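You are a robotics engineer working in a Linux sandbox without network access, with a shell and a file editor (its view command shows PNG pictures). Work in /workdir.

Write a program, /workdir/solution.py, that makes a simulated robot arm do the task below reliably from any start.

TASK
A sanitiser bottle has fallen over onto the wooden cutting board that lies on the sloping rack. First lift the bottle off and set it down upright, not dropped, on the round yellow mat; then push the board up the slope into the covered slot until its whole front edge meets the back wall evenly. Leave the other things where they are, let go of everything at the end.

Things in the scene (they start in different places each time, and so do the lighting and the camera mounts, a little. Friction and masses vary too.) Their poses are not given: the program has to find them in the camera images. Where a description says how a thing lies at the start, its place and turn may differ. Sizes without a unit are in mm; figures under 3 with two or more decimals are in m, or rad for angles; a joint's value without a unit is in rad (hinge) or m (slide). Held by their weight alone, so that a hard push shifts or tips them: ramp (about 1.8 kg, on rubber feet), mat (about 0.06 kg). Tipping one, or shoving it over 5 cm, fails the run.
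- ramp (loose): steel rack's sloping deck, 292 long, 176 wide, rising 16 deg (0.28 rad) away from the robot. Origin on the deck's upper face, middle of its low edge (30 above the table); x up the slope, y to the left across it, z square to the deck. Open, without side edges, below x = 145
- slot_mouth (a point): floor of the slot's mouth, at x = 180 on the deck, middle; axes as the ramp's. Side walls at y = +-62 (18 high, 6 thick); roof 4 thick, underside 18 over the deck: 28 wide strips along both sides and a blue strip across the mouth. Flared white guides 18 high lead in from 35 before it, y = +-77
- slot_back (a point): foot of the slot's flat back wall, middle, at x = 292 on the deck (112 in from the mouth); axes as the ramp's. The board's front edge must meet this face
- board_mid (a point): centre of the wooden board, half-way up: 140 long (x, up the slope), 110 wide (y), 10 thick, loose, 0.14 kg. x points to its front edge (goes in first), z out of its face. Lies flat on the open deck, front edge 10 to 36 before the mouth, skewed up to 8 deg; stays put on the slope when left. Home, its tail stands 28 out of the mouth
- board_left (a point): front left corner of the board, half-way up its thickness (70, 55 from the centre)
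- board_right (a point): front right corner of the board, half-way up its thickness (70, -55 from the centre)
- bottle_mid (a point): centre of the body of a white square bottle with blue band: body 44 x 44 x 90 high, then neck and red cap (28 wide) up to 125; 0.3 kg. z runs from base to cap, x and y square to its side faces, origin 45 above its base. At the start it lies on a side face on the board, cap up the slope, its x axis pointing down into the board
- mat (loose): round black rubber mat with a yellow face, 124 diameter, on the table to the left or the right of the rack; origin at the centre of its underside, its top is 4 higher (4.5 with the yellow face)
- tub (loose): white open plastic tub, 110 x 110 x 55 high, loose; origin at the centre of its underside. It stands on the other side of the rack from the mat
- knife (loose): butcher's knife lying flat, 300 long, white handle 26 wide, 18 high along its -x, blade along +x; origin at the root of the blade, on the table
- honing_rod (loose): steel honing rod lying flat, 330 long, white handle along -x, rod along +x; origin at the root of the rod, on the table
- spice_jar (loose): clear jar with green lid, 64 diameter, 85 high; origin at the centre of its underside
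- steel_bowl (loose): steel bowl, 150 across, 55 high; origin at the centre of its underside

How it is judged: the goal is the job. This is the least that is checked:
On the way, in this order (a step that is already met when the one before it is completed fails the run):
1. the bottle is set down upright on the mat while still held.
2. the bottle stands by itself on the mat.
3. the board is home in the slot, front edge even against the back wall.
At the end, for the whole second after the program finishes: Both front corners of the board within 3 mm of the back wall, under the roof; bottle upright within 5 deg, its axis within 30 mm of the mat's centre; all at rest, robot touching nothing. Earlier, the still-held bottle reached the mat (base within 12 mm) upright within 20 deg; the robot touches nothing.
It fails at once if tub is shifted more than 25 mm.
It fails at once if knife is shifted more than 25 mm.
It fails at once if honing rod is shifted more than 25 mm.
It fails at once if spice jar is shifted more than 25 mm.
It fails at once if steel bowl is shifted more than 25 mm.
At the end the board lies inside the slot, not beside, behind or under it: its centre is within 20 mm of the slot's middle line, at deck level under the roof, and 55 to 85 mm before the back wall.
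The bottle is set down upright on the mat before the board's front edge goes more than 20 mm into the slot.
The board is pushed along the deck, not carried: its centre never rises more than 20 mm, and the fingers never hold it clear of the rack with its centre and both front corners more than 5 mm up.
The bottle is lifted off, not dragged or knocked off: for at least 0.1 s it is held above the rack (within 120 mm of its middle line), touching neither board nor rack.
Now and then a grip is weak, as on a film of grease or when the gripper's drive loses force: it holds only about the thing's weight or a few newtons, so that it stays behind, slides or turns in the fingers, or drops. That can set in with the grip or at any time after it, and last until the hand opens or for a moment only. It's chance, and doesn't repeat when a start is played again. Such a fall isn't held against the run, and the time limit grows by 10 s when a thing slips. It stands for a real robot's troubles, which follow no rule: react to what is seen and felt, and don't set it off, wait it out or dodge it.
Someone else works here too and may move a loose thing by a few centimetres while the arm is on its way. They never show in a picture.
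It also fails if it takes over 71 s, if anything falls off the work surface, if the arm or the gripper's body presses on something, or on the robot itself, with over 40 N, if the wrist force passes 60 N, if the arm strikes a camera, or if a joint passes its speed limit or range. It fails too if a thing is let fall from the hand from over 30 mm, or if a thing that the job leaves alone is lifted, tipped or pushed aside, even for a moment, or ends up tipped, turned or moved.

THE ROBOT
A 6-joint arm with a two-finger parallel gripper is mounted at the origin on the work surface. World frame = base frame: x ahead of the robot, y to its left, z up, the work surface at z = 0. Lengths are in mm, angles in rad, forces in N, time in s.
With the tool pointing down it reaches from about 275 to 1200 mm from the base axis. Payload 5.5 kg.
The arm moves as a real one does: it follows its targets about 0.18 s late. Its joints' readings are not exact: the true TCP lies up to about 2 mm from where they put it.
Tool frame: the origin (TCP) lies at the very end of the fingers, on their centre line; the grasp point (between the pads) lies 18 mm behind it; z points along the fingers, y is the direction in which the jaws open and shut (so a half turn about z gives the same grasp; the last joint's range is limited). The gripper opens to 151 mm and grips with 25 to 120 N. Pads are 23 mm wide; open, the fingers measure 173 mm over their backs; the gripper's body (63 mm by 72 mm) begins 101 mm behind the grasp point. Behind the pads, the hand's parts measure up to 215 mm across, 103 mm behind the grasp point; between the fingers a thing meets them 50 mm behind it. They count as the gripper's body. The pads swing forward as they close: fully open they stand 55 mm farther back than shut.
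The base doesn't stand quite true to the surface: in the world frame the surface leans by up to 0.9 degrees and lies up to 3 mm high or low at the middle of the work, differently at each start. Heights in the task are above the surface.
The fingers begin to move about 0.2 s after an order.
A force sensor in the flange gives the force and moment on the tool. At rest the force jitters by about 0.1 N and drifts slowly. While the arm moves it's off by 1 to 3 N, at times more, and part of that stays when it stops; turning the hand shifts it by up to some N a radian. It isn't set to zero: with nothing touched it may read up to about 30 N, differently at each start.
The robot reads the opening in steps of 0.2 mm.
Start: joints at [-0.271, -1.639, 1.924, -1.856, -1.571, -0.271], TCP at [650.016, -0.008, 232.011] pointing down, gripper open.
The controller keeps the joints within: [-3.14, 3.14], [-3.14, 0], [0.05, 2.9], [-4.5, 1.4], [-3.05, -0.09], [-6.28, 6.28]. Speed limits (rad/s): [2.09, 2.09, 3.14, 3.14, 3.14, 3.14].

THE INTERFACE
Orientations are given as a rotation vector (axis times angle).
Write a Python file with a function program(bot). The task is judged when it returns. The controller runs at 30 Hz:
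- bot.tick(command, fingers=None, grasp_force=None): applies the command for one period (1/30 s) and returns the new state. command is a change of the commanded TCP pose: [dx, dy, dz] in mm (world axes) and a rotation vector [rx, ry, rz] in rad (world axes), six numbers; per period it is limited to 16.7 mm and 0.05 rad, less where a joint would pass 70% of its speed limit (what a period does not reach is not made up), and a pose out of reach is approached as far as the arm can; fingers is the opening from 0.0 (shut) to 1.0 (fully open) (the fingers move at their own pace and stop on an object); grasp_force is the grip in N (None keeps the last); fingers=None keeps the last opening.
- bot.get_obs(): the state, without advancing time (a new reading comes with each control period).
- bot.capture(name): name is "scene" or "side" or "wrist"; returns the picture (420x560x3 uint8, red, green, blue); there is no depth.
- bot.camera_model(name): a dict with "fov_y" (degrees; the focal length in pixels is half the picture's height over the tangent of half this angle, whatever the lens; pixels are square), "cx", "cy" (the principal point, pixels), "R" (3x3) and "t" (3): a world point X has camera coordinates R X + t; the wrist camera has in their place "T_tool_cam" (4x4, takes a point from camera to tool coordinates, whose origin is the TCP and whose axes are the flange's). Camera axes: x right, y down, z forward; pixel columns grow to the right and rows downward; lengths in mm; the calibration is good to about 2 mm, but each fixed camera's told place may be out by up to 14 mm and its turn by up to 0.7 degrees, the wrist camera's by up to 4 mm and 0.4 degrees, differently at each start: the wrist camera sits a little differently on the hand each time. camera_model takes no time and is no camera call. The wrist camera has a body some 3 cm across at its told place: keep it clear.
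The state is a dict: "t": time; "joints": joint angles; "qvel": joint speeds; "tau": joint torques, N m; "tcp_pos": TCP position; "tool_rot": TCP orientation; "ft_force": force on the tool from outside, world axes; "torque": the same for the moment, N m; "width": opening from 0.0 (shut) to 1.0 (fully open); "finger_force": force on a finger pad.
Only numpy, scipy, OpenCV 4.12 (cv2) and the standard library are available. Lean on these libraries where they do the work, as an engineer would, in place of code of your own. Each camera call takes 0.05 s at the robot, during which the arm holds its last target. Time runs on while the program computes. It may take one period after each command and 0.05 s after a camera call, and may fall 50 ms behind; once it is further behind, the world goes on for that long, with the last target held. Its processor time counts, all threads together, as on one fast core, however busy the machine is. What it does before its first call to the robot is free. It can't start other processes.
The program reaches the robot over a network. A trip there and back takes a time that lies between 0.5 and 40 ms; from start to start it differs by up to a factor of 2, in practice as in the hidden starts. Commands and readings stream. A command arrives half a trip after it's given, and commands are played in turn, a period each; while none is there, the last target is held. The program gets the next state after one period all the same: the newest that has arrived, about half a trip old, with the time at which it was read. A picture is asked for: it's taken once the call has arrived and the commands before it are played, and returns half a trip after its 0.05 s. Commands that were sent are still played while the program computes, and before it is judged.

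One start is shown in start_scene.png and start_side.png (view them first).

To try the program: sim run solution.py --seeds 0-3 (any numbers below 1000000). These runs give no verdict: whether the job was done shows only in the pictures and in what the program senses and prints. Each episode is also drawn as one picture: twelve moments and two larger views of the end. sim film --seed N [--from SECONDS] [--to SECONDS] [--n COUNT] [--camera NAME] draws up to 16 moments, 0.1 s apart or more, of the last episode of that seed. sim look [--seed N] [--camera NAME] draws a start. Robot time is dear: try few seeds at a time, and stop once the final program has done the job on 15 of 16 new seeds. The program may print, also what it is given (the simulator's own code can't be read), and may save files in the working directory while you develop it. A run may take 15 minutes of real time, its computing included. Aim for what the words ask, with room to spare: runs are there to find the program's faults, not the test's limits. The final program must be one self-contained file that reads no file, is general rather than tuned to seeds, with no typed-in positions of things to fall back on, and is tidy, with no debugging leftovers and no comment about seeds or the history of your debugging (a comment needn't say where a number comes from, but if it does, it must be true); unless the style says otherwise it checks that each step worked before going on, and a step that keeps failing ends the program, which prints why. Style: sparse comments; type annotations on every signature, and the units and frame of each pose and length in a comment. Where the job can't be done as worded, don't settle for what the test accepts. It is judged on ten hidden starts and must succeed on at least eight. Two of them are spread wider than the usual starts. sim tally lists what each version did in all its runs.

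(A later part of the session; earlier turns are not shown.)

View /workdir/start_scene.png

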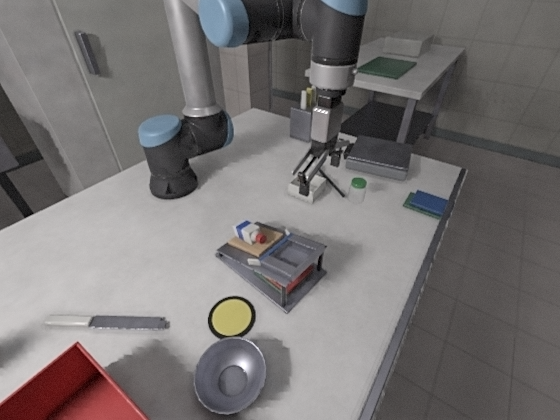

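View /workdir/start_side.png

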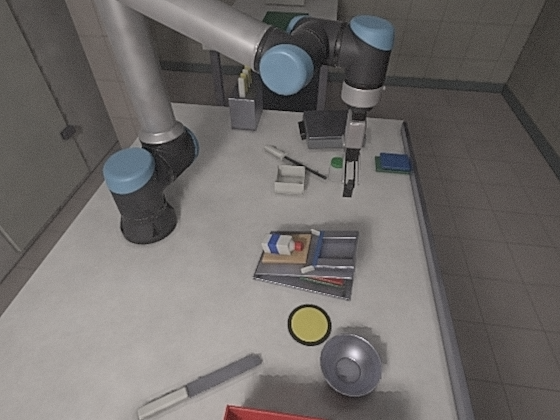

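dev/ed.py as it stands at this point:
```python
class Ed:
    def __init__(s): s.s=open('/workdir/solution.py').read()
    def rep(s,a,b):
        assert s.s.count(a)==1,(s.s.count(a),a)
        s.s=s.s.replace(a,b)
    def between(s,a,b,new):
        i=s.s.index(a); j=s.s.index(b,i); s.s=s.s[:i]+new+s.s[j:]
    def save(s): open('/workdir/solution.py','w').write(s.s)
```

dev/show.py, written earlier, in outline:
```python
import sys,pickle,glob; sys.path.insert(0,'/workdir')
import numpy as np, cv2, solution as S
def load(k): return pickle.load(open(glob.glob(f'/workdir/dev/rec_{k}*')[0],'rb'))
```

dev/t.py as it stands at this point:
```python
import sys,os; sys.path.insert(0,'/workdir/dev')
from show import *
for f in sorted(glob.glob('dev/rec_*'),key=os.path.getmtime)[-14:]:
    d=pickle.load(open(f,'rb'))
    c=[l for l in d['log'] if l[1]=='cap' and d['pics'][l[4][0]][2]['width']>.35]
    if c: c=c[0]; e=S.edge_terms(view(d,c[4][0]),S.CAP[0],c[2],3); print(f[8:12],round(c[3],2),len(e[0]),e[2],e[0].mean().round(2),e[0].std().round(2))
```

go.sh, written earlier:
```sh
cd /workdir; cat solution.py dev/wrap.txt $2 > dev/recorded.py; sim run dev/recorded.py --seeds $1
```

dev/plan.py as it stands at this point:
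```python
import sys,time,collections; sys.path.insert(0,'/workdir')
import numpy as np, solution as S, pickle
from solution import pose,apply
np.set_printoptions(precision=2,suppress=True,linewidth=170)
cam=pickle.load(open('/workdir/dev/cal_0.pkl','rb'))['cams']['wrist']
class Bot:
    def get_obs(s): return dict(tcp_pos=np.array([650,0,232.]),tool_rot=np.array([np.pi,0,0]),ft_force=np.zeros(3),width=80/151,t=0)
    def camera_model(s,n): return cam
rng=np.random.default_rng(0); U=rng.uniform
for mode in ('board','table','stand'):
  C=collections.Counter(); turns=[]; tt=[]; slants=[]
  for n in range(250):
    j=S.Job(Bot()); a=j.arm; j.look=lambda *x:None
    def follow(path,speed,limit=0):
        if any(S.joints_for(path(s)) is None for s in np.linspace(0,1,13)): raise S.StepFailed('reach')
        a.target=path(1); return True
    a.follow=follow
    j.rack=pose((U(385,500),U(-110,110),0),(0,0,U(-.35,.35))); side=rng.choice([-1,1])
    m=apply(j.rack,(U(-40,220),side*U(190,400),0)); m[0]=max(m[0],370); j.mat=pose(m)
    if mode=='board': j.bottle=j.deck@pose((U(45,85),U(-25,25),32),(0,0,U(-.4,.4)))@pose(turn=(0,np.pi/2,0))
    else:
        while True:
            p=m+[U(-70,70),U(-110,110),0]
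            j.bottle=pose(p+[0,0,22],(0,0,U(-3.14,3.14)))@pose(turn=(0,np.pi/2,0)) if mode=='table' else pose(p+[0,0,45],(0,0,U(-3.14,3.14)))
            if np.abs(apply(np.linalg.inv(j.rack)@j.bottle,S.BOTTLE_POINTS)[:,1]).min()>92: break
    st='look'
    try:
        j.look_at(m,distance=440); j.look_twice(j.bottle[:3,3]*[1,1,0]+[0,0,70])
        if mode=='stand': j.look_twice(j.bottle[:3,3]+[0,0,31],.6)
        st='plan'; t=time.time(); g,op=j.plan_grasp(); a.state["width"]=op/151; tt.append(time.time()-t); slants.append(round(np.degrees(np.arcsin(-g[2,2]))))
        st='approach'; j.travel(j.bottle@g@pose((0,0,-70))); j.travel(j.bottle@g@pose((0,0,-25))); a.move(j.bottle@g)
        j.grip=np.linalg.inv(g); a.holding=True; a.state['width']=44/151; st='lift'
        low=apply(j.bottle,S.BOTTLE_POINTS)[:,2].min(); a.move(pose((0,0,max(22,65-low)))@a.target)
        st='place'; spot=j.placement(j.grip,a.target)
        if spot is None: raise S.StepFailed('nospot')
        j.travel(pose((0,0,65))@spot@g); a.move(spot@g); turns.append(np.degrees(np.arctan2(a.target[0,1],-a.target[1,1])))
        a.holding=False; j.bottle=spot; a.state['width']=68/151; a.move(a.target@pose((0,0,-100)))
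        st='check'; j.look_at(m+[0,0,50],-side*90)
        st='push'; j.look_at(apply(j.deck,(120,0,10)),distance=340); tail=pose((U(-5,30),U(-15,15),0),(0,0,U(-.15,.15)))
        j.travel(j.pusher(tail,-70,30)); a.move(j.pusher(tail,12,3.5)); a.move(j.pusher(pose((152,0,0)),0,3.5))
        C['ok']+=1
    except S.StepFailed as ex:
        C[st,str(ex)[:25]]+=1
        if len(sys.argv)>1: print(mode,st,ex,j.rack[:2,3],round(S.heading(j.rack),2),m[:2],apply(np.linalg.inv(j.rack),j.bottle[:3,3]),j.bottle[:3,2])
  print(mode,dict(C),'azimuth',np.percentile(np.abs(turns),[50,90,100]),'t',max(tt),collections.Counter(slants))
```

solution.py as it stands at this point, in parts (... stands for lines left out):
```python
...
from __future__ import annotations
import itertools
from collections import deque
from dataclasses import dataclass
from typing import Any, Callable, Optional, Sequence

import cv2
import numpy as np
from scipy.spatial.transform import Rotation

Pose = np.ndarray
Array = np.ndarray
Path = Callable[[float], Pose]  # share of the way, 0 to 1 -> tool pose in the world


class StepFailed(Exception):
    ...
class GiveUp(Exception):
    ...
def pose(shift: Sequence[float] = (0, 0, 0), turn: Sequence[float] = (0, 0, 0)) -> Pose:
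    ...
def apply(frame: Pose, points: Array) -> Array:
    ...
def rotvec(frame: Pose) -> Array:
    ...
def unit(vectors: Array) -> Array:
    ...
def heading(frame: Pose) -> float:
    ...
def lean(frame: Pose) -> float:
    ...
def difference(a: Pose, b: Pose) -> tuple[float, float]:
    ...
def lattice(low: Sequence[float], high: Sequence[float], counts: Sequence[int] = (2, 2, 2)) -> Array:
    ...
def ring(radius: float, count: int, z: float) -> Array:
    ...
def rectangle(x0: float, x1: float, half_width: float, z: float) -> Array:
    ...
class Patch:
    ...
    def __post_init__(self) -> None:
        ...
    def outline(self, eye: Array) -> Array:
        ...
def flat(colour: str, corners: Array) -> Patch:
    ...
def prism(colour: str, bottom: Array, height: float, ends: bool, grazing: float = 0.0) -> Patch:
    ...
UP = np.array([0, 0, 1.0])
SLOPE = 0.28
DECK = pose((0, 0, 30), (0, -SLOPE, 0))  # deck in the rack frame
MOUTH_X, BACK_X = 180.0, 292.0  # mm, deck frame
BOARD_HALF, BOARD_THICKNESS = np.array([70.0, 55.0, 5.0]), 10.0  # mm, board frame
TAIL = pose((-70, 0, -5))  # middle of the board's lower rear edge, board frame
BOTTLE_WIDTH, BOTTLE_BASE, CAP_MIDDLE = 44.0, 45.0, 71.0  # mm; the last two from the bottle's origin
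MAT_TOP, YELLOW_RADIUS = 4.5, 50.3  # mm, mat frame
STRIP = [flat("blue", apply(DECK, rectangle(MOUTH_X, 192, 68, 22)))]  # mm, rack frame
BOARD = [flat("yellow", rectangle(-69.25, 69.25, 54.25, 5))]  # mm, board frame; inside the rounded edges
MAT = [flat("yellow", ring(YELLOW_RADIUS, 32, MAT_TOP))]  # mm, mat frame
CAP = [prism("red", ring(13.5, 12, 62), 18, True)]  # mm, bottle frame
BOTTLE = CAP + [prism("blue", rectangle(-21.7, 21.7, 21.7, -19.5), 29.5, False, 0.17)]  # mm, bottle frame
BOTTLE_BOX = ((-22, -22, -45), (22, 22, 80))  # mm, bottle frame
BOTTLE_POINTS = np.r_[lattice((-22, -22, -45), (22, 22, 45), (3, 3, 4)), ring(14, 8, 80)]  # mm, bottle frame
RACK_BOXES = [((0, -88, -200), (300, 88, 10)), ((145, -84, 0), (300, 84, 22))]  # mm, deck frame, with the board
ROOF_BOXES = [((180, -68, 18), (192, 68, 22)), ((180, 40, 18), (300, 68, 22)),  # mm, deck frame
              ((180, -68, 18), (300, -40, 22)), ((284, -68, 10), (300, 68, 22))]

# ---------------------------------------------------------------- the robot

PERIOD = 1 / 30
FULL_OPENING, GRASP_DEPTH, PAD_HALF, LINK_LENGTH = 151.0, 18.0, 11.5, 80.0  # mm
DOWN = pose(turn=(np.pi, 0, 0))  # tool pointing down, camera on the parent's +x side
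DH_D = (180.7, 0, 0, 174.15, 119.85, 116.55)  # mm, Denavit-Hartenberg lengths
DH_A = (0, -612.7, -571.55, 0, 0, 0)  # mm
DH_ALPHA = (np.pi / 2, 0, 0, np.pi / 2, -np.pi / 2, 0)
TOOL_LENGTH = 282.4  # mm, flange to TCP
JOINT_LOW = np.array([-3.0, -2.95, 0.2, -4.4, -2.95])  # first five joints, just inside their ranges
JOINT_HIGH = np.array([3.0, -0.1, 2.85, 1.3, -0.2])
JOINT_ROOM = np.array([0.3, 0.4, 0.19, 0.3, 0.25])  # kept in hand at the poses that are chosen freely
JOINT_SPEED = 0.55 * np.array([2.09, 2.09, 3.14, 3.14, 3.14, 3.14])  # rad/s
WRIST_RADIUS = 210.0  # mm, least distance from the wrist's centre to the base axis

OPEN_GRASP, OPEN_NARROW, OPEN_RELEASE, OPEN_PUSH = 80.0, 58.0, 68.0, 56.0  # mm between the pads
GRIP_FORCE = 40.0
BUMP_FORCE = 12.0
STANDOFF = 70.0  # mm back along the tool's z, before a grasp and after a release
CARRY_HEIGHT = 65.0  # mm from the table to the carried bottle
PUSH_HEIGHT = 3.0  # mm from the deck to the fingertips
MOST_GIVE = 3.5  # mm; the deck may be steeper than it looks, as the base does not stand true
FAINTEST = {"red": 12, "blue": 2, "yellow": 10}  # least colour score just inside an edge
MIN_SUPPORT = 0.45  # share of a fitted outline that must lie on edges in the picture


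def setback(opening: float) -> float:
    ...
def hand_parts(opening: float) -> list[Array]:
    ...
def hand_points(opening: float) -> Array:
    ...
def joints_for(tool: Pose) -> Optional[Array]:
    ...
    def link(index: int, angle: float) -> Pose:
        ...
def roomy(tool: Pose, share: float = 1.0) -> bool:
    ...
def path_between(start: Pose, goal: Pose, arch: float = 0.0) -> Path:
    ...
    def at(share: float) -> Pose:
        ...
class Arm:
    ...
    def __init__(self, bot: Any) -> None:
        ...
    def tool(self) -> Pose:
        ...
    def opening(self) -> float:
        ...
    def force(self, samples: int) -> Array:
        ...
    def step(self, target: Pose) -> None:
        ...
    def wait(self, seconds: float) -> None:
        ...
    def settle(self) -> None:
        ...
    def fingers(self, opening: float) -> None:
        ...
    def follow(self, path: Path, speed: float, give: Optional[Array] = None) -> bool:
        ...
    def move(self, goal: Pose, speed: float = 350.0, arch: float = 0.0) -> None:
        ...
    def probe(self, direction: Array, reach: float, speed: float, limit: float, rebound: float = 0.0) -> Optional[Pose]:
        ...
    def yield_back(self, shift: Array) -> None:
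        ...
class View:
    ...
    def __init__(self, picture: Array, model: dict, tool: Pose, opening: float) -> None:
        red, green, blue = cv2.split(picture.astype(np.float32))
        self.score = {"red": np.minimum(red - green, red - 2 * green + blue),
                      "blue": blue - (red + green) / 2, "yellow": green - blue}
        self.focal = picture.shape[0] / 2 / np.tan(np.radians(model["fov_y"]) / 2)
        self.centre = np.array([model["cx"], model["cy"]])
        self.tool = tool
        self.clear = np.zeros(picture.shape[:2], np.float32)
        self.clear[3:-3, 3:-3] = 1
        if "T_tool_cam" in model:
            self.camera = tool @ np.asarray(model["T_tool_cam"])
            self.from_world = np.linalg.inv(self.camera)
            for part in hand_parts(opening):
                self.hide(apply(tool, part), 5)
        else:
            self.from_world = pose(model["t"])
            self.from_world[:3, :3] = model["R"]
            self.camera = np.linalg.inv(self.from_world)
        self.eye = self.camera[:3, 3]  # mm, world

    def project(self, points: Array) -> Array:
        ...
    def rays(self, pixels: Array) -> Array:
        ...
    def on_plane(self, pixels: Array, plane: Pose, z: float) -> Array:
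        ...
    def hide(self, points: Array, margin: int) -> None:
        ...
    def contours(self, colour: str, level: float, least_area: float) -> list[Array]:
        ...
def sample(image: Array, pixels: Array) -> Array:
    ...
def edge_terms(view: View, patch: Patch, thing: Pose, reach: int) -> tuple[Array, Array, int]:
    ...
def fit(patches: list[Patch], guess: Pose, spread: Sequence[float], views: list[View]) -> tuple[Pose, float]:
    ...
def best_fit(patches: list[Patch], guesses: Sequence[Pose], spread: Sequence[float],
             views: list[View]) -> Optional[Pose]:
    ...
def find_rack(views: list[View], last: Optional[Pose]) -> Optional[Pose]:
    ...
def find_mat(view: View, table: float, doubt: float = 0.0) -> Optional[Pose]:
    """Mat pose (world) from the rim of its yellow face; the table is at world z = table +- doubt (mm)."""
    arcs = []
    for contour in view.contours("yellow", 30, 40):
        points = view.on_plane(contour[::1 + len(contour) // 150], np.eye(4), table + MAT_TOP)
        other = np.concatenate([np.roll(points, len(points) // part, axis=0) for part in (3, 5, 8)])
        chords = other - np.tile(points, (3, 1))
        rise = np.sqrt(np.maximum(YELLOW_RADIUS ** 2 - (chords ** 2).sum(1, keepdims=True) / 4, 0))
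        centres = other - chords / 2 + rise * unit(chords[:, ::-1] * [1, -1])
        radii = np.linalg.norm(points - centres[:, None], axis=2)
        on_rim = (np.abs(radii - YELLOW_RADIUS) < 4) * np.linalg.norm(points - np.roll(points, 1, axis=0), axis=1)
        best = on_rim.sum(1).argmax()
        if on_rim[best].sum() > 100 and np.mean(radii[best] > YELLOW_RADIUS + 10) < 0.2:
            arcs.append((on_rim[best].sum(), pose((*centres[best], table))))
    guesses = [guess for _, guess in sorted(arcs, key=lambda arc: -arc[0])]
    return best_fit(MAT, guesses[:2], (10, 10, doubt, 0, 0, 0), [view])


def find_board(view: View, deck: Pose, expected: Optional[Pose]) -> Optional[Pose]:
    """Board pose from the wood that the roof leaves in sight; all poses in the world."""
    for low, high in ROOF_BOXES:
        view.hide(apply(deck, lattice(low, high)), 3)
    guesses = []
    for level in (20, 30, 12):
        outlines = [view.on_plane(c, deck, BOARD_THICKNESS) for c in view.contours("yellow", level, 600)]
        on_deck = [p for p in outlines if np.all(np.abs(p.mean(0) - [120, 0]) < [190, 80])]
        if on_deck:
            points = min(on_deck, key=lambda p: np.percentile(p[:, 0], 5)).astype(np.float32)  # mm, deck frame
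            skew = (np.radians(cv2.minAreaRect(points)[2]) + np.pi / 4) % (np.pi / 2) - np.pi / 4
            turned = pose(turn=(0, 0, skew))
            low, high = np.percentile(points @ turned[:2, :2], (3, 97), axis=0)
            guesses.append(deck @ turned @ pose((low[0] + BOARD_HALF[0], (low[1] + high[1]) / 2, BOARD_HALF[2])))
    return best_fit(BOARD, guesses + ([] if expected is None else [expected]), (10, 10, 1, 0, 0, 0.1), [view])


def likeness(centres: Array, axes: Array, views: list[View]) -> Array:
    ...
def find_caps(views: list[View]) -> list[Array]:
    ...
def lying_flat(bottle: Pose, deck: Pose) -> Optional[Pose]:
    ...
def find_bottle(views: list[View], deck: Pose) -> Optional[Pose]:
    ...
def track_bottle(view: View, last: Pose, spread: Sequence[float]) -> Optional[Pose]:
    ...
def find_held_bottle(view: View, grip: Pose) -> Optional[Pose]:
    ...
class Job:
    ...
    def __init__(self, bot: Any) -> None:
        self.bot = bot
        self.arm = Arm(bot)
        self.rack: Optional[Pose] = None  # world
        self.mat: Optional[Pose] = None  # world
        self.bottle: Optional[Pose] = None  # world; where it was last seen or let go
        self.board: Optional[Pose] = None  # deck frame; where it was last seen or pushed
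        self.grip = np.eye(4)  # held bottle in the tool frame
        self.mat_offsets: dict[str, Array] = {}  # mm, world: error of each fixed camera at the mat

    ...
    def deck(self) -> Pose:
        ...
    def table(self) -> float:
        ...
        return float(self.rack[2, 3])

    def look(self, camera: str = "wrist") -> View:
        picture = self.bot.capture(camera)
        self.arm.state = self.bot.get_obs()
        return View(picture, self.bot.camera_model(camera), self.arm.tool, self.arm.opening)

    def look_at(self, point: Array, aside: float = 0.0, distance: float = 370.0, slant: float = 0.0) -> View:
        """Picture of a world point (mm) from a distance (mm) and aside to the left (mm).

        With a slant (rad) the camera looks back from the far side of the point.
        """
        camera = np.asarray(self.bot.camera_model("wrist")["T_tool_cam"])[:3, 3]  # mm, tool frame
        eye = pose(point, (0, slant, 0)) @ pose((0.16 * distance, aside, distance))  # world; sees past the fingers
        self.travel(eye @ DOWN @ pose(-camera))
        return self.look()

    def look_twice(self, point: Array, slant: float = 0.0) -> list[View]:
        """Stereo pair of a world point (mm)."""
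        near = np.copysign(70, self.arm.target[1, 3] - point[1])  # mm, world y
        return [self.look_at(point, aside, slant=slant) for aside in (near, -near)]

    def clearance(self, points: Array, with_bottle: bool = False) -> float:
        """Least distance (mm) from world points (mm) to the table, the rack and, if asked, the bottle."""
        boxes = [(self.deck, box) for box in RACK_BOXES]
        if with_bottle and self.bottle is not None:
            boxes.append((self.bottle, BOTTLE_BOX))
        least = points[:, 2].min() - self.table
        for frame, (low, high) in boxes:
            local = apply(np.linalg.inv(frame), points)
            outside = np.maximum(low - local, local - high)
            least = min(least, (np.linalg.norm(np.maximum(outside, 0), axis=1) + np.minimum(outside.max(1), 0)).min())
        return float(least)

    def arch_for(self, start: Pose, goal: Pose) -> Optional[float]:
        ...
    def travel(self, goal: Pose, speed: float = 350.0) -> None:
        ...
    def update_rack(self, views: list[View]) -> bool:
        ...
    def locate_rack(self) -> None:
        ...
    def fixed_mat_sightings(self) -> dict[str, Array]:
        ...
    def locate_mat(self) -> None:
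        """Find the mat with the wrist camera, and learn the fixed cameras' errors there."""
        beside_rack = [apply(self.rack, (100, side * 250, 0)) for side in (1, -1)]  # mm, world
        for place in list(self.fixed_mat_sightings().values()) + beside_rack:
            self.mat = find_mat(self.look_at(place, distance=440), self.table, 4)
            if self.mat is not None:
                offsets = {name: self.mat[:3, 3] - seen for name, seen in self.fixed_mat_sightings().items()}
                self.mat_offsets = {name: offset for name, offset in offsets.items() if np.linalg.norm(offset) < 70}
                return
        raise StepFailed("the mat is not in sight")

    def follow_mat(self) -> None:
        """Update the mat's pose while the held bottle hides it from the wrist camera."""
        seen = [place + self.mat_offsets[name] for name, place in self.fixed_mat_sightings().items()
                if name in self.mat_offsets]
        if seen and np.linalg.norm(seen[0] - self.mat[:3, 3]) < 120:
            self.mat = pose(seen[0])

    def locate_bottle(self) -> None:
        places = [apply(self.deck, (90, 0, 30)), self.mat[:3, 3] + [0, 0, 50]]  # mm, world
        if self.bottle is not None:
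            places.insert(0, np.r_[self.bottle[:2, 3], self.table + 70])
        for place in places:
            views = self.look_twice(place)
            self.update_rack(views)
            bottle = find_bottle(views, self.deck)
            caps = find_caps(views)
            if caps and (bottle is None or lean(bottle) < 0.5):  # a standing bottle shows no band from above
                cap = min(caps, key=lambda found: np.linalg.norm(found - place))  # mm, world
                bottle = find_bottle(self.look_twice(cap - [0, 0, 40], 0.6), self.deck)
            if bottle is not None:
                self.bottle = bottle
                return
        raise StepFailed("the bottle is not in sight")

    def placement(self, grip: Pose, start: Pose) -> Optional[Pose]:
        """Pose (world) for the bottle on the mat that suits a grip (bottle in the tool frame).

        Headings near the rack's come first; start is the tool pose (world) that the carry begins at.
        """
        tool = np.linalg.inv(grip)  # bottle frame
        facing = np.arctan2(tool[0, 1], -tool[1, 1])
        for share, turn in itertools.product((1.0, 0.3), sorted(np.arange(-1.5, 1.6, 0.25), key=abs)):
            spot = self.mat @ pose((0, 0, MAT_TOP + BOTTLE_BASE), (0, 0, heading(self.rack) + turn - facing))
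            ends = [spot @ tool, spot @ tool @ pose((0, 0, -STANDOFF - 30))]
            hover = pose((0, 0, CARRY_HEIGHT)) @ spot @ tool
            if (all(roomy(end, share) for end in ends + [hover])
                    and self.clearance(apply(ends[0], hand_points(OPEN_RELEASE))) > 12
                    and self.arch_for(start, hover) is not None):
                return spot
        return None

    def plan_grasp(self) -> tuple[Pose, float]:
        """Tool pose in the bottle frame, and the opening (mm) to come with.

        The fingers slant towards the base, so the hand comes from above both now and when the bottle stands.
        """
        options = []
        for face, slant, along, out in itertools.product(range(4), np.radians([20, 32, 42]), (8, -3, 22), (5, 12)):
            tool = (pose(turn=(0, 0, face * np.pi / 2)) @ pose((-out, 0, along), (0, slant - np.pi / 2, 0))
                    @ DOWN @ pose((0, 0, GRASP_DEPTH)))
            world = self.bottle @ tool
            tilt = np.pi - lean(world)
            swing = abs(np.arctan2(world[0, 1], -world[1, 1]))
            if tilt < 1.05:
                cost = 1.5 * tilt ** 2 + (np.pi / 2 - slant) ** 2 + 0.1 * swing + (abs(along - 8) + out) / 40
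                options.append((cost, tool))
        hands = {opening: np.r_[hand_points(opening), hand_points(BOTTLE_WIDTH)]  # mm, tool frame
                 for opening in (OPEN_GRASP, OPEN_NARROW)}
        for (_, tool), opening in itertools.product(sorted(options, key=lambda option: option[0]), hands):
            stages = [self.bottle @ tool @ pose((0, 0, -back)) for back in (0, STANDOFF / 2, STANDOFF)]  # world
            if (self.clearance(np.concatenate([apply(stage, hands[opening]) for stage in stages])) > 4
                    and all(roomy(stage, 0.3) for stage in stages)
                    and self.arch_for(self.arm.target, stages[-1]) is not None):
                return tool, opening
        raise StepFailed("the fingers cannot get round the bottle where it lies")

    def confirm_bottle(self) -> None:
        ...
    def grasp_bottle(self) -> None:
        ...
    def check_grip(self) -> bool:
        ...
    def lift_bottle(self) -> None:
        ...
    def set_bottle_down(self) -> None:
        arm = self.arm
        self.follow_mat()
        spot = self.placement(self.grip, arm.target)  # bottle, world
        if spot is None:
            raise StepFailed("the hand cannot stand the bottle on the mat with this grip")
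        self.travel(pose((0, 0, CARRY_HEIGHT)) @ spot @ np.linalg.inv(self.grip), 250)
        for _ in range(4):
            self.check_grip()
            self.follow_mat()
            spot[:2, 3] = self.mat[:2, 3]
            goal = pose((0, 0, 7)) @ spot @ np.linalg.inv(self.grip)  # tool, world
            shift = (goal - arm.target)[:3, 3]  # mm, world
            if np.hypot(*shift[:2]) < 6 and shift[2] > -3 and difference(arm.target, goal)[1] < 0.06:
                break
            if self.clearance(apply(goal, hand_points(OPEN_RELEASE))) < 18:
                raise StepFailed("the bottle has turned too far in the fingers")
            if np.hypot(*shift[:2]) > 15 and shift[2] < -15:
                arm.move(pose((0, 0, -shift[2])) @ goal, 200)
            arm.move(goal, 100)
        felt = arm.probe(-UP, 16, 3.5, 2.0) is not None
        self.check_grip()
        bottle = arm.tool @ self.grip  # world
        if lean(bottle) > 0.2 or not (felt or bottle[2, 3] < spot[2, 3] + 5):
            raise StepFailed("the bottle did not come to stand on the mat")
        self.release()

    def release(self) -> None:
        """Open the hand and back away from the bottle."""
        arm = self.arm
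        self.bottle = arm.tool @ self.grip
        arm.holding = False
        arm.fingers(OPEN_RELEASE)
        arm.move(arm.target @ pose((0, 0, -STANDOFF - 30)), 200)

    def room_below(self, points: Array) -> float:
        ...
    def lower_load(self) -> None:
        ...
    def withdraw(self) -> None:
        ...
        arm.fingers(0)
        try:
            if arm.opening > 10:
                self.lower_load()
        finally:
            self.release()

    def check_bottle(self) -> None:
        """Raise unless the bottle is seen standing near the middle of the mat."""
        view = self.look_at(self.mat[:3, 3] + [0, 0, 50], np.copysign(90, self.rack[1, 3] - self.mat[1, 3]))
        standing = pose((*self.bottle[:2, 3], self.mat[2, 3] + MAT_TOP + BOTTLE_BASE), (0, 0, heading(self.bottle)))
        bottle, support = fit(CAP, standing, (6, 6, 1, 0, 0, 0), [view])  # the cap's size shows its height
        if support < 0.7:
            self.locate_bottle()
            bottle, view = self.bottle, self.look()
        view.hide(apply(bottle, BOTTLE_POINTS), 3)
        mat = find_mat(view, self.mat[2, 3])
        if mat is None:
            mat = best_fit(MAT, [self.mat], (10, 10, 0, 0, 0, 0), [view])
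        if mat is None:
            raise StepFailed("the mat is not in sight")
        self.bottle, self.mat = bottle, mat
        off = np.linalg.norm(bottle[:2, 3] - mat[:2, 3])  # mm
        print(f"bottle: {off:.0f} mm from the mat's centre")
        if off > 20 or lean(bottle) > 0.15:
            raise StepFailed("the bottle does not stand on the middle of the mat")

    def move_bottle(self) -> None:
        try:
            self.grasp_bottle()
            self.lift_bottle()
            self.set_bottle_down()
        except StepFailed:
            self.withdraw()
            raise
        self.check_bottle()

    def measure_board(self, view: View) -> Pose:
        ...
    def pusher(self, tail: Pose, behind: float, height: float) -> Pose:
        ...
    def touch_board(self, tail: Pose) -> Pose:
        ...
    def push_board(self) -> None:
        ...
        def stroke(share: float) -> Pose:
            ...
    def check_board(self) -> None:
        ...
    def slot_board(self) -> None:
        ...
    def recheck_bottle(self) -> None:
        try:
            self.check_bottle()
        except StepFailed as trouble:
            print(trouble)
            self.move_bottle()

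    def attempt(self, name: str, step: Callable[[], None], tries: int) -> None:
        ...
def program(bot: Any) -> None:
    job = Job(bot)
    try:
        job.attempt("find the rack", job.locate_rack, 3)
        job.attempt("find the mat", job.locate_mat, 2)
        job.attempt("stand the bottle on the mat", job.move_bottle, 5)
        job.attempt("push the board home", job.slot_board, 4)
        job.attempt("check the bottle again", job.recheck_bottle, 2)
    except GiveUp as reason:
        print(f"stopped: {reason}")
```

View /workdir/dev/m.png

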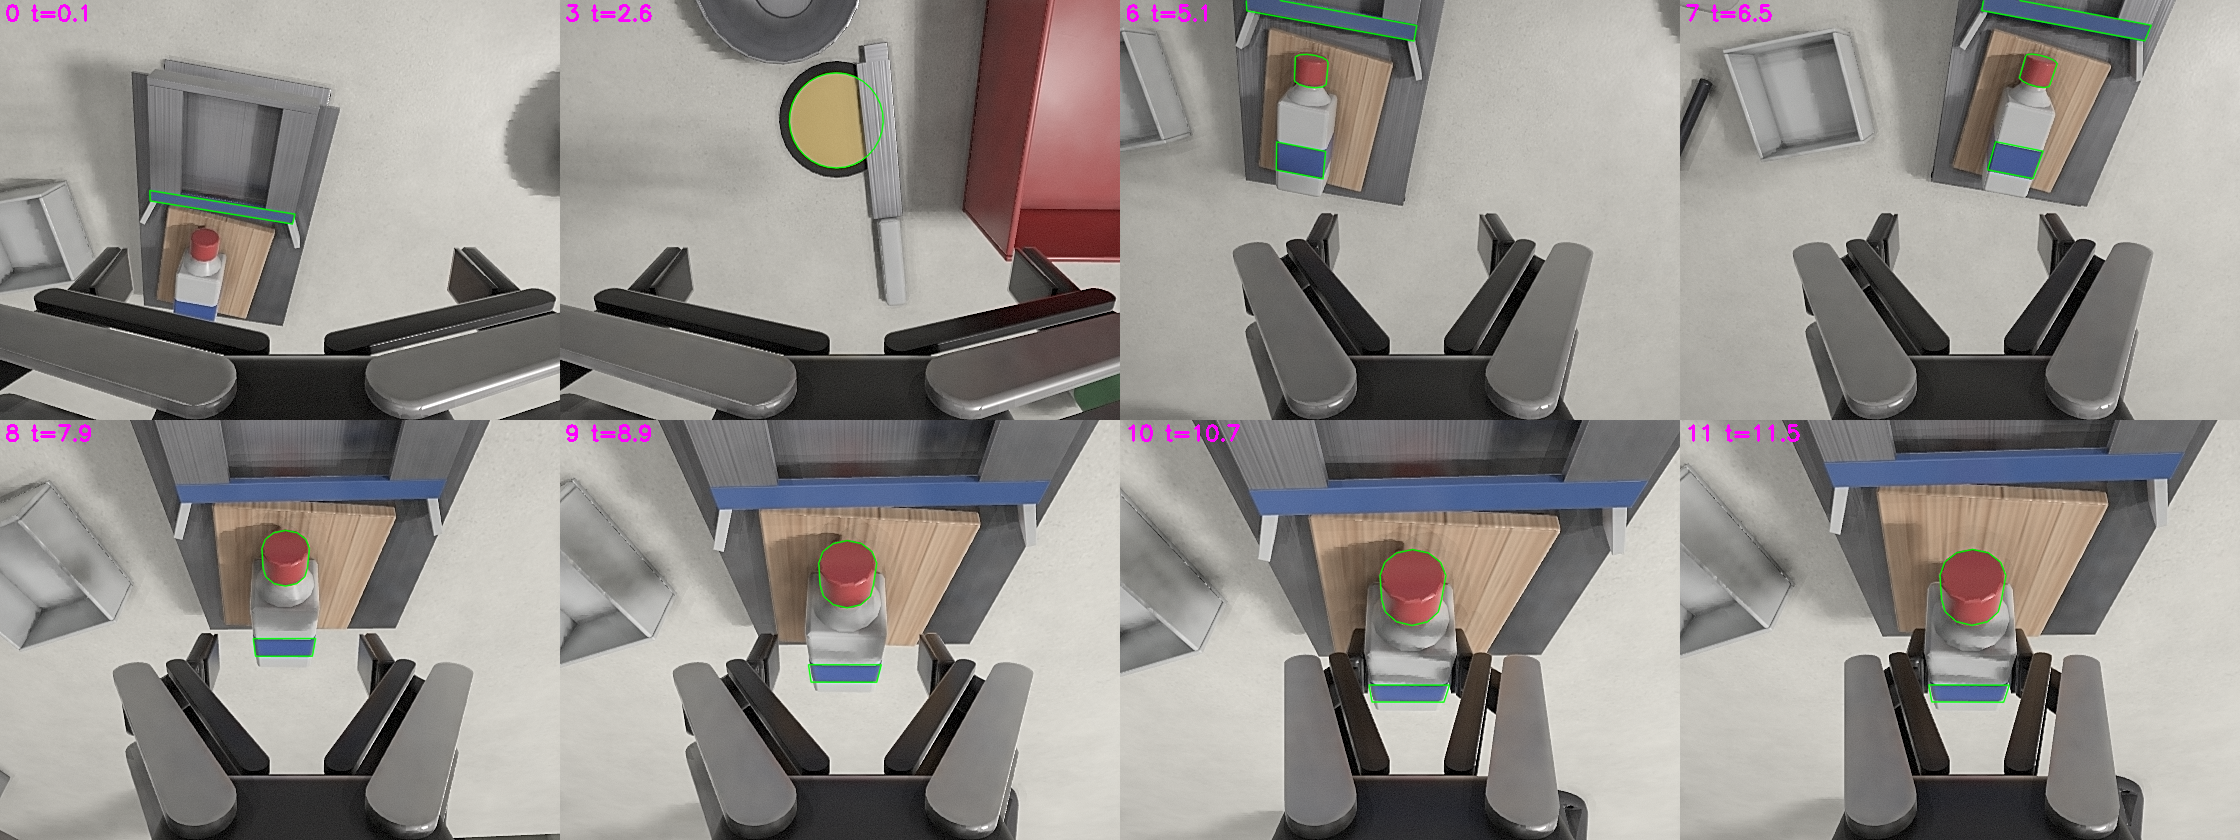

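```bash
cd /workdir; python3 - <<'E'
import cv2,numpy as np
ims=[]
for s in range(100,172):
    im=cv2.imread(f'dev/looks/s_{s}.png'); b,g,r=cv2.split(im.astype(float)); m=((g-b)>38)&(r-g<25); m[:120]=0
    n,l,st,c=cv2.connectedComponentsWithStats(m.astype(np.uint8)); k=1+st[1:,4].argmax() if n>1 else 0; x,y=c[k].astype(int)
    p=cv2.copyMakeBorder(im,60,60,60,60,0)[y+20:y+100,x+15:x+105]; p=cv2.resize(p,None,fx=2,fy=2,interpolation=cv2.INTER_CUBIC); cv2.putText(p,str(s),(2,14),0,.5,(255,0,255),1); ims.append(p)
cv2.imwrite('dev/m2.png',np.vstack([np.hstack(ims[i:i+9]) for i in range(0,72,9)]))
E
```

View /workdir/dev/m2.png

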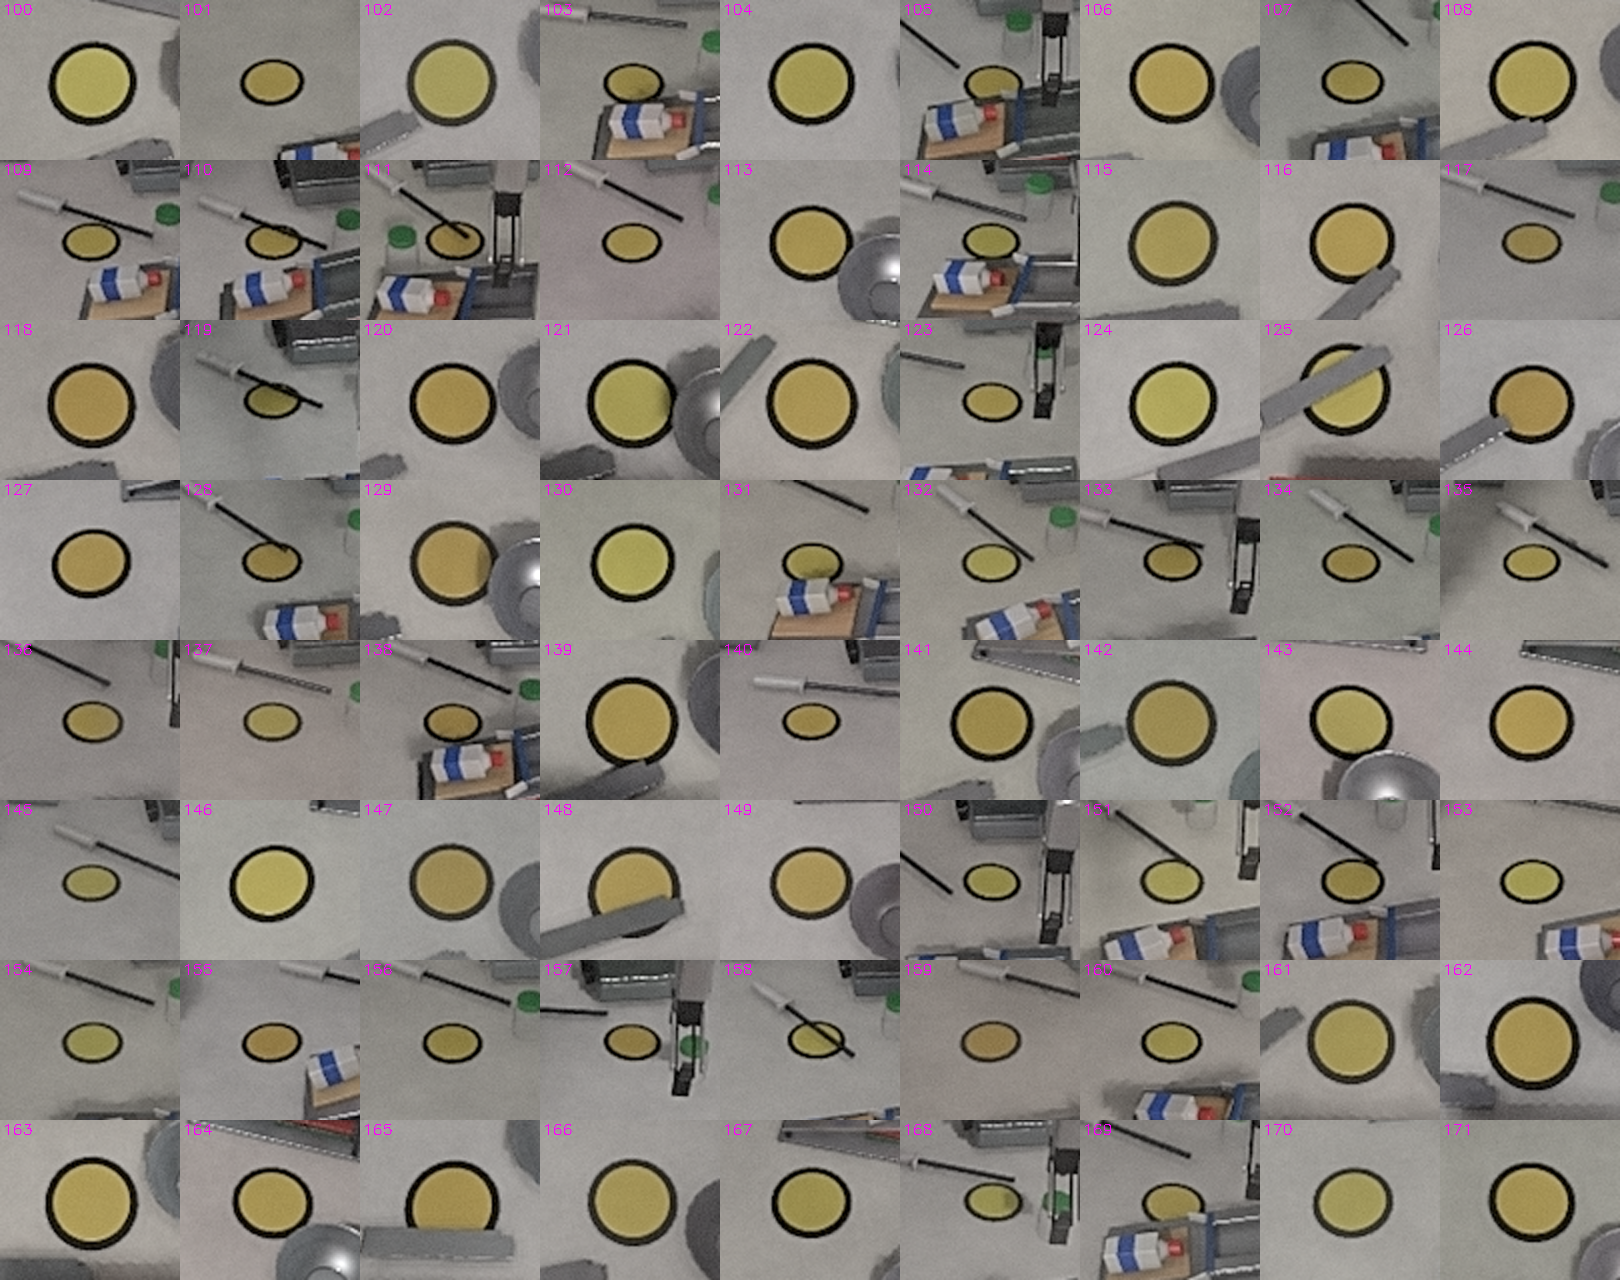

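```bash
cd /workdir; python3 - <<'E'
import sys; sys.path.insert(0,'dev')
from ed import Ed
e=Ed()
e.rep('''"yellow": green - blue}
''','''"yellow": green - blue,
                      "green": green - np.maximum(red, blue), "light": (green + blue) / 2}
''')
e.rep("""    for contour in view.contours("yellow", 30, 40):
""","""    for contour in view.contours("yellow", 30, 40) + view.contours("yellow", 48, 40):
""")
e.rep("guesses[:2], (10, 10, doubt","guesses[:3], (10, 10, doubt")
e.rep("def find_board(",'''def find_cover(view: View, mat: Pose) -> Array:
    """Points (mm, world) where something lies over the face of the mat (pose in the world)."""
    grid = lattice((-46, -46, MAT_TOP), (46, 46, MAT_TOP), (47, 47, 1))  # mm, mat frame
    points = apply(mat, grid[np.hypot(grid[:, 0], grid[:, 1]) < 46])
    pixels = view.project(points)[None]
    yellow, light = (sample(cv2.blur(view.score[name], (3, 3)), pixels)[0] for name in ("yellow", "light"))
    tint = yellow / (light + 30)  # much the same in light and shade
    return points[(tint < 0.4 * np.percentile(tint, 75)) & (sample(view.clear, pixels)[0] > 0.99)]


def find_jar(view: View, table: float) -> Optional[Pose]:
    """Pose (world) of the spice jar from its green lid, on a table at world z = table (mm)."""
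    for contour in view.contours("green", 15, 800):
        points = view.on_plane(contour, np.eye(4), table + JAR_BOX[1][2]).astype(np.float32)  # mm, world
        centre, radius = cv2.minEnclosingCircle(points)
        if 26 < radius < 44:
            return pose((*centre, table))
    return None


def find_board(''')
e.rep("RACK_BOXES =","JAR_BOX = ((-32, -32, 0), (32, 32, 85))  # mm, from the centre of its underside\nRACK_BOXES =")
e.rep("""        self.board: Optional""","""        self.jar: Optional[Pose] = None  # world; the only other thing tall enough to meet the hand
        self.cover = np.zeros((0, 3))  # mm, world: points where something lies over the mat
        self.off_centre = 0.0  # mm from the mat's centre to the spot chosen for the bottle
        self.board: Optional""")
e.between("    def look_at","    def clearance",'''    def look_at(self, point: Array, aside: float = 0.0, distance: float = 370.0, slant: float = 0.0) -> View:
        """Picture of a world point (mm) from a distance (mm) above it and aside to the left (mm).

        With a slant (rad) the camera leans in from the middle of the table.
        """
        camera = np.asarray(self.bot.camera_model("wrist")["T_tool_cam"])[:3, 3]  # mm, tool frame
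        ahead = 0.16 * distance  # mm, world x; shows the point clear of the fingers
        eye = pose(point, (np.copysign(slant, point[1]), 0, 0)) @ pose((ahead, aside, distance))  # world
        self.travel(eye @ DOWN @ pose(-camera))
        return self.look()

''')
e.rep("""the table, the rack and, if asked, the bottle.\"\"\"
        boxes = [(self.deck, box) for box in RACK_BOXES]
""","""table, rack, jar and, if asked, the bottle.\"\"\"
        boxes = [(self.deck, box) for box in RACK_BOXES]
        if self.jar is not None:
            boxes.append((self.jar, JAR_BOX))
""")
e.rep("""            self.mat = find_mat(self.look_at(place, distance=440), self.table, 4)
            if self.mat is not None:
""","""            view = self.look_at(place, distance=440)
            self.mat = find_mat(view, self.table, 4)
            if self.mat is not None:
                self.cover, self.jar = find_cover(view, self.mat), find_jar(view, self.table)
""")
e.rep("""            views = self.look_twice(place)
""","""            near = np.copysign(70, self.arm.target[1, 3] - place[1])  # mm, world y
            views = [self.look_at(place, aside) for aside in (near, -near)]
""")
e.rep("""                bottle = find_bottle(self.look_twice(cap - [0, 0, 40], 0.6), self.deck)
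""","""                views = [self.look_at(cap - 40 * UP, distance=400, slant=slant) for slant in (0.5, 0.8)]
                bottle = find_bottle(views, self.deck)
""")
e.between("    def placement","    def plan_grasp",'''    def free_spot(self, yaw: float) -> tuple[Pose, float]:
        """Best pose (world) for the bottle on the mat at a heading (rad), and its margin (mm).

        The margin is the lesser of the gap to what lies over the mat and the room left in MAT_REACH.
        """
        middle = self.mat @ pose((0, 0, MAT_TOP + BOTTLE_BASE), (0, 0, yaw))  # world
        if not len(self.cover):
            return middle, GOOD_MARGIN
        cover = apply(np.linalg.inv(middle), self.cover)  # mm, bottle frame
        shifts = np.concatenate([ring(radius, 1 + radius, 0) for radius in range(0, 38, 2)])  # mm, bottle frame
        radii = np.linalg.norm(shifts, axis=1)
        gaps = cdist(shifts[:, :2], cover[:, :2], "chebyshev").min(1) - BOTTLE_WIDTH / 2
        margins = np.minimum(gaps, np.clip(MAT_REACH - radii, LEAST_MARGIN, GOOD_MARGIN)) - 0.02 * radii
        return middle @ pose(shifts[margins.argmax()]), float(margins.max())

    def placement(self) -> Pose:
        """Pose (world) for the held bottle on the mat that the hand can reach; best near the rack's heading."""
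        tool = np.linalg.inv(self.grip)  # bottle frame
        yaw = heading(self.rack) - np.arctan2(tool[0, 1], -tool[1, 1])
        spots = [(*self.free_spot(yaw + turn), turn) for turn in np.arange(-1.5, 1.6, 0.125)]
        spots = [spot for spot, margin, turn in sorted(spots, key=lambda s: 2 * abs(s[2]) - s[1]) if margin > 1]
        if not spots:
            raise StepFailed("something lies across the mat and leaves no room for the bottle")
        for share, spot in itertools.product((1.0, 0.3), spots):
            ends = [spot @ tool, spot @ tool @ pose((0, 0, -RETREAT)), pose(CARRY_HEIGHT * UP) @ spot @ tool]  # world
            if (all(roomy(end, share) for end in ends)
                    and self.clearance(apply(ends[0], hand_points(OPEN_RELEASE))) > 15
                    and self.arch_for(self.arm.target, ends[2]) is not None):
                return spot
        raise StepFailed("the hand cannot stand the bottle on the mat with this grip")

''')
e.rep("from scipy.spatial.transform","from scipy.spatial.distance import cdist\nfrom scipy.spatial.transform")
e.rep("STANDOFF = 70.0  # mm back along the tool's z, before a grasp and after a release","STANDOFF, RETREAT = 70.0, 100.0  # mm back along the tool's z, before a grasp and after a release")
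e.rep("pose((0, 0, -STANDOFF - 30)), 200","pose((0, 0, -RETREAT)), 200")
e.rep("PUSH_HEIGHT = 3.0","MAT_REACH = 30.0  # mm, the farthest the bottle should stand from the mat's centre\nLEAST_MARGIN, GOOD_MARGIN = 3.0, 9.0  # mm round the bottle's spot on the mat\nPUSH_HEIGHT = 3.0")
e.rep("""        spot = self.placement(self.grip, arm.target)  # bottle, world
        if spot is None:
            raise StepFailed("the hand cannot stand the bottle on the mat with this grip")
""","""        spot = self.placement()  # bottle, world
""")
e.rep("""            spot[:2, 3] = self.mat[:2, 3]
""","""            spot = self.free_spot(heading(spot))[0]
""")
e.rep("""            if np.hypot(*shift[:2]) < 6 and""","""            if np.hypot(*shift[:2]) < 3 and""")
e.rep("""        if seen and np.linalg.norm(seen[0] - self.mat[:3, 3]) < 120:
            self.mat = pose(seen[0])
""","""        if seen and 5 < np.linalg.norm(seen[0] - self.mat[:3, 3]) < 120:
            self.mat = pose(seen[0])
""")
e.rep("""            raise StepFailed("the bottle did not come to stand on the mat")
        self.release()
""","""            raise StepFailed("the bottle did not come to stand on the mat")
        self.off_centre = float(np.linalg.norm((spot - self.mat)[:2, 3]))
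        self.release()
""")
e.between("    def check_bottle","    def move_bottle",'''    def check_upright(self, view: View, tolerance: float) -> None:
        """Raise if the bottle leans; it is trusted if its cap is within tolerance (mm) of plumb over its base."""
        base = apply(self.bottle, -BOTTLE_BASE * UP)  # mm, world
        plumb = pose(base + BOTTLE_BASE * UP, (0, 0, heading(self.bottle)))  # world
        bottle, support = fit(CAP, plumb, (6, 6, 1, 0, 0, 0), [view])
        if support > 0.5 and difference(bottle, plumb)[0] < tolerance:
            self.bottle = bottle
            return
        self.locate_bottle()
        if lean(self.bottle) > 0.07:
            if lean(self.bottle) < 0.4:  # propped up by something under its high side
                prop = apply(self.bottle, -BOTTLE_BASE * UP) - 12 * unit(self.bottle[:3, 2] * [1, 1, 0])  # mm, world
                self.cover = np.r_[self.cover, [prop]]
            raise StepFailed(f"the bottle leans by {np.degrees(lean(self.bottle)):.0f} deg")

    def check_bottle(self) -> None:
        """Raise unless the bottle is seen standing at its spot on the mat."""
        view = self.look_at(self.mat[:3, 3] + 50 * UP, np.copysign(90, self.rack[1, 3] - self.mat[1, 3]))
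        self.check_upright(view, 12)
        view.hide(apply(self.bottle, BOTTLE_POINTS), 3)
        mat = find_mat(view, self.mat[2, 3])
        if mat is None:
            mat = best_fit(MAT, [self.mat], (10, 10, 0, 0, 0, 0), [view])
        if mat is None:
            self.follow_mat()
        else:
            self.mat = mat
        off = np.linalg.norm((self.bottle - self.mat)[:2, 3])  # mm
        why = f" ({self.off_centre:.0f} planned: something lies over the mat)" if self.off_centre > 1 else ""
        print(f"bottle: upright, {off:.0f} mm from the mat's centre{why}")
        if off > max(20, self.off_centre + 7):
            raise StepFailed("the bottle is off its spot on the mat")

''')
e.rep("""            raise
        self.check_bottle()""","""            raise
        self.check_upright(self.look(), 6)
        self.check_bottle()""")
e.save()
E
python3 - <<'E'
s=open('/workdir/dev/plan.py').read()
s=s.replace("j.look_twice(j.bottle[:3,3]*[1,1,0]+[0,0,70])","[j.look_at(j.bottle[:3,3]*[1,1,0]+[0,0,70],x) for x in (70,-70)]").replace("j.look_twice(j.bottle[:3,3]+[0,0,31],.6)","[j.look_at(j.bottle[:3,3]+[0,0,31],0,400,x) for x in (.5,.8)]").replace("j.placement(j.grip,a.target)","j.placement()")
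s=s.replace("    st='look'","""    if rng.random()<.5:
        an=U(0,6.28); q=m+100*np.array([np.cos(an),np.sin(an),0])
        if abs(apply(np.linalg.inv(j.rack),q)[1])>125 and np.linalg.norm((q-j.bottle[:3,3])[:2])>115: j.jar=pose(q)
    st='look'""")
open('/workdir/dev/plan.py','w').write(s)
E
python3 dev/plan.py
cat > dev/t.py <<'E'
import sys,os; sys.path.insert(0,'/workdir/dev')
from show import *
for f in sorted(glob.glob('dev/rec_*'),key=os.path.getmtime):
    d=pickle.load(open(f,'rb'))
    m=[l for l in d['log'] if l[1]=='mat' and d['pics'][l[4][0]][0]=='wrist'][0]; v=view(d,m[4][0]); M=S.find_mat(v,0,4); J=S.find_jar(v,0)
    fx=[S.find_mat(view(d,m[4][0]+k),M[2,3]) is not None for k in (1,2)]
    print(f[8:12],M[:3,3],len(S.find_cover(v,M)),None if J is None else J[:2,3],fx)
E
python3 dev/t.py; echo 69 > dev/stop.cfg; bash dev/go.sh 21,111,125,158 dev/stop.txt | grep -v "find the rack"
```

```text
board {'ok': 239, ('place', 'the hand cannot stand the'): 11} azimuth [ 20.27  76.98 105.92] t 0.0863194465637207 Counter({42: 250})
table {'ok': 236, ('place', 'the hand cannot stand the'): 12, ('plan', 'the fingers cannot get ro'): 2} azimuth [ 17.94  58.9  100.53] t 0.08743715286254883 Counter({32: 233, 20: 15})
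stand {'ok': 245, ('place', 'the hand cannot stand the'): 5} azimuth [ 16.34  75.09 103.99] t 0.3673069477081299 Counter({42: 250})
4698 [ 514.48 -246.89    0.14] 0 None [True, True]
8863 [ 514.48 -246.89    0.14] 0 None [True, True]
0802 [ 519.57 -252.69   -3.91] 0 None [True, True]
4129 [ 519.58 -252.66   -4.  ] 0 None [True, True]
1813 [ 514.51 -246.87    0.2 ] 0 None [True, True]
7158 [412.56 408.52  -0.38] 0 None [True, True]
0414 [ 492.72 -257.09   -5.75] 0 None [True, True]
0199 [438.91 264.78  -1.35] 0 None [True, True]
9383 [ 592.11 -229.69    1.76] 0 None [True, True]
6023 [ 403.73 -264.72   -2.79] 0 None [True, True]
2901 [416.15 249.7   -0.78] 0 None [True, True]
4947 [ 512.82 -298.55   -2.29] 0 None [True, True]
7700 [451.17 297.48  -1.34] 0 None [True, True]
4826 [ 403.73 -264.72   -2.79] 0 None [True, True]
1100 [ 592.11 -229.69    1.76] 0 None [True, True]
5019 [ 431.39 -365.52    0.34] 0 None [True, True]
4261 [ 462.94 -389.67   -2.36] 0 None [True, True]
5535 [ 579.07 -382.81    2.12] 0 None [True, True]
5453 [ 382.48 -327.67    2.66] 0 None [True, True]
6111 [ 511.03 -283.18   -3.19] 0 None [True, True]
5364 [ 449.62 -184.28    4.5 ] 0 None [True, True]
6825 [485.93 321.32   4.47] 0 None [True, True]
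0143 [ 485.63 -249.54    1.94] 0 None [True, True]
4405 [ 382.48 -327.66    2.69] 0 None [True, True]
0062 [485.93 321.35   4.24] 0 None [True, True]
1829 [351.55 386.62  -1.87] 0 None [True, True]
7563 [ 457.46 -372.05   -1.15] 0 None [True, True]
2472 [ 532.02 -415.96    2.57] 227 [ 239.02 -717.32] [True, True]
seed 21: ran (42.11 s, 0.17 s of it while the program computed)
  peaks (forces smoothed over 0.04 s; joint_speed as a share of its limit): {'wrist_N': 6.15, 'joint_speed': 0.49}
  printed:
    find the mat: done at 2.7 s
    bottle: upright, 10 mm from the mat's centre (10 planned: something lies over the mat)
    stand the bottle on the mat: done at 21.8 s
    board: front corners -0.1 and 0.3 mm from the back wall
    push the board home: done at 38.5 s
    bottle: upright, 10 mm from the mat's centre (10 planned: something lies over the mat)
    check the bottle again: done at 40.7 s
    rec 505052393_11.33
seed 111: ran (40.47 s, 0.13 s of it while the program computed)
  peaks (forces smoothed over 0.04 s; joint_speed as a share of its limit): {'wrist_N': 8.98, 'joint_speed': 0.42}
  printed:
    find the mat: done at 2.4 s
    bottle: upright, 18 mm from the mat's centre (20 planned: something lies over the mat)
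    stand the bottle on the mat: done at 21.1 s
    board: front corners -0.3 and -0.4 mm from the back wall
    push the board home: done at 37.6 s
    bottle: upright, 18 mm from the mat's centre (20 planned: something lies over the mat)
    check the bottle again: done at 39.1 s
    rec 166768598_10.85
seed 125: ran (40.85 s, 0.11 s of it while the program computed)
  peaks (forces smoothed over 0.04 s; joint_speed as a share of its limit): {'wrist_N': 7.91, 'joint_speed': 0.49}; upsets: ['mat was moved 32 mm at 1.8 s']
  printed:
    find the mat: done at 2.8 s
    bottle: upright, 35 mm from the mat's centre (34 planned: something lies over the mat)
    stand the bottle on the mat: done at 21.4 s
    board: front corners -0.4 and -0.5 mm from the back wall
    push the board home: done at 37.9 s
    bottle: upright, 35 mm from the mat's centre (34 planned: something lies over the mat)
    check the bottle again: done at 39.5 s
    rec 179303848_15.87
seed 158: ran (42.79 s, 0.15 s of it while the program computed)
  peaks (forces smoothed over 0.04 s; joint_speed as a share of its limit): {'wrist_N': 6.77, 'joint_speed': 0.5}; upsets: ['mat was moved 27 mm at 12.4 s']
  printed:
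    find the mat: done at 2.6 s
    bottle: upright, 3 mm from the mat's centre
    stand the bottle on the mat: done at 22.8 s
    board: front corners 0.1 and 0.0 mm from the back wall
    push the board home: done at 39.6 s
    bottle: upright, 3 mm from the mat's centre
    check the bottle again: done at 41.4 s
    rec 336747424_15.06
seed 21 drawn, picture: /workdir/pics/film_37_21.png
seed 111 drawn, picture: /workdir/pics/film_37_111.png
seed 125 drawn, picture: /workdir/pics/film_37_125.png
seed 158 drawn, picture: /workdir/pics/film_37_158.png
4 run
```

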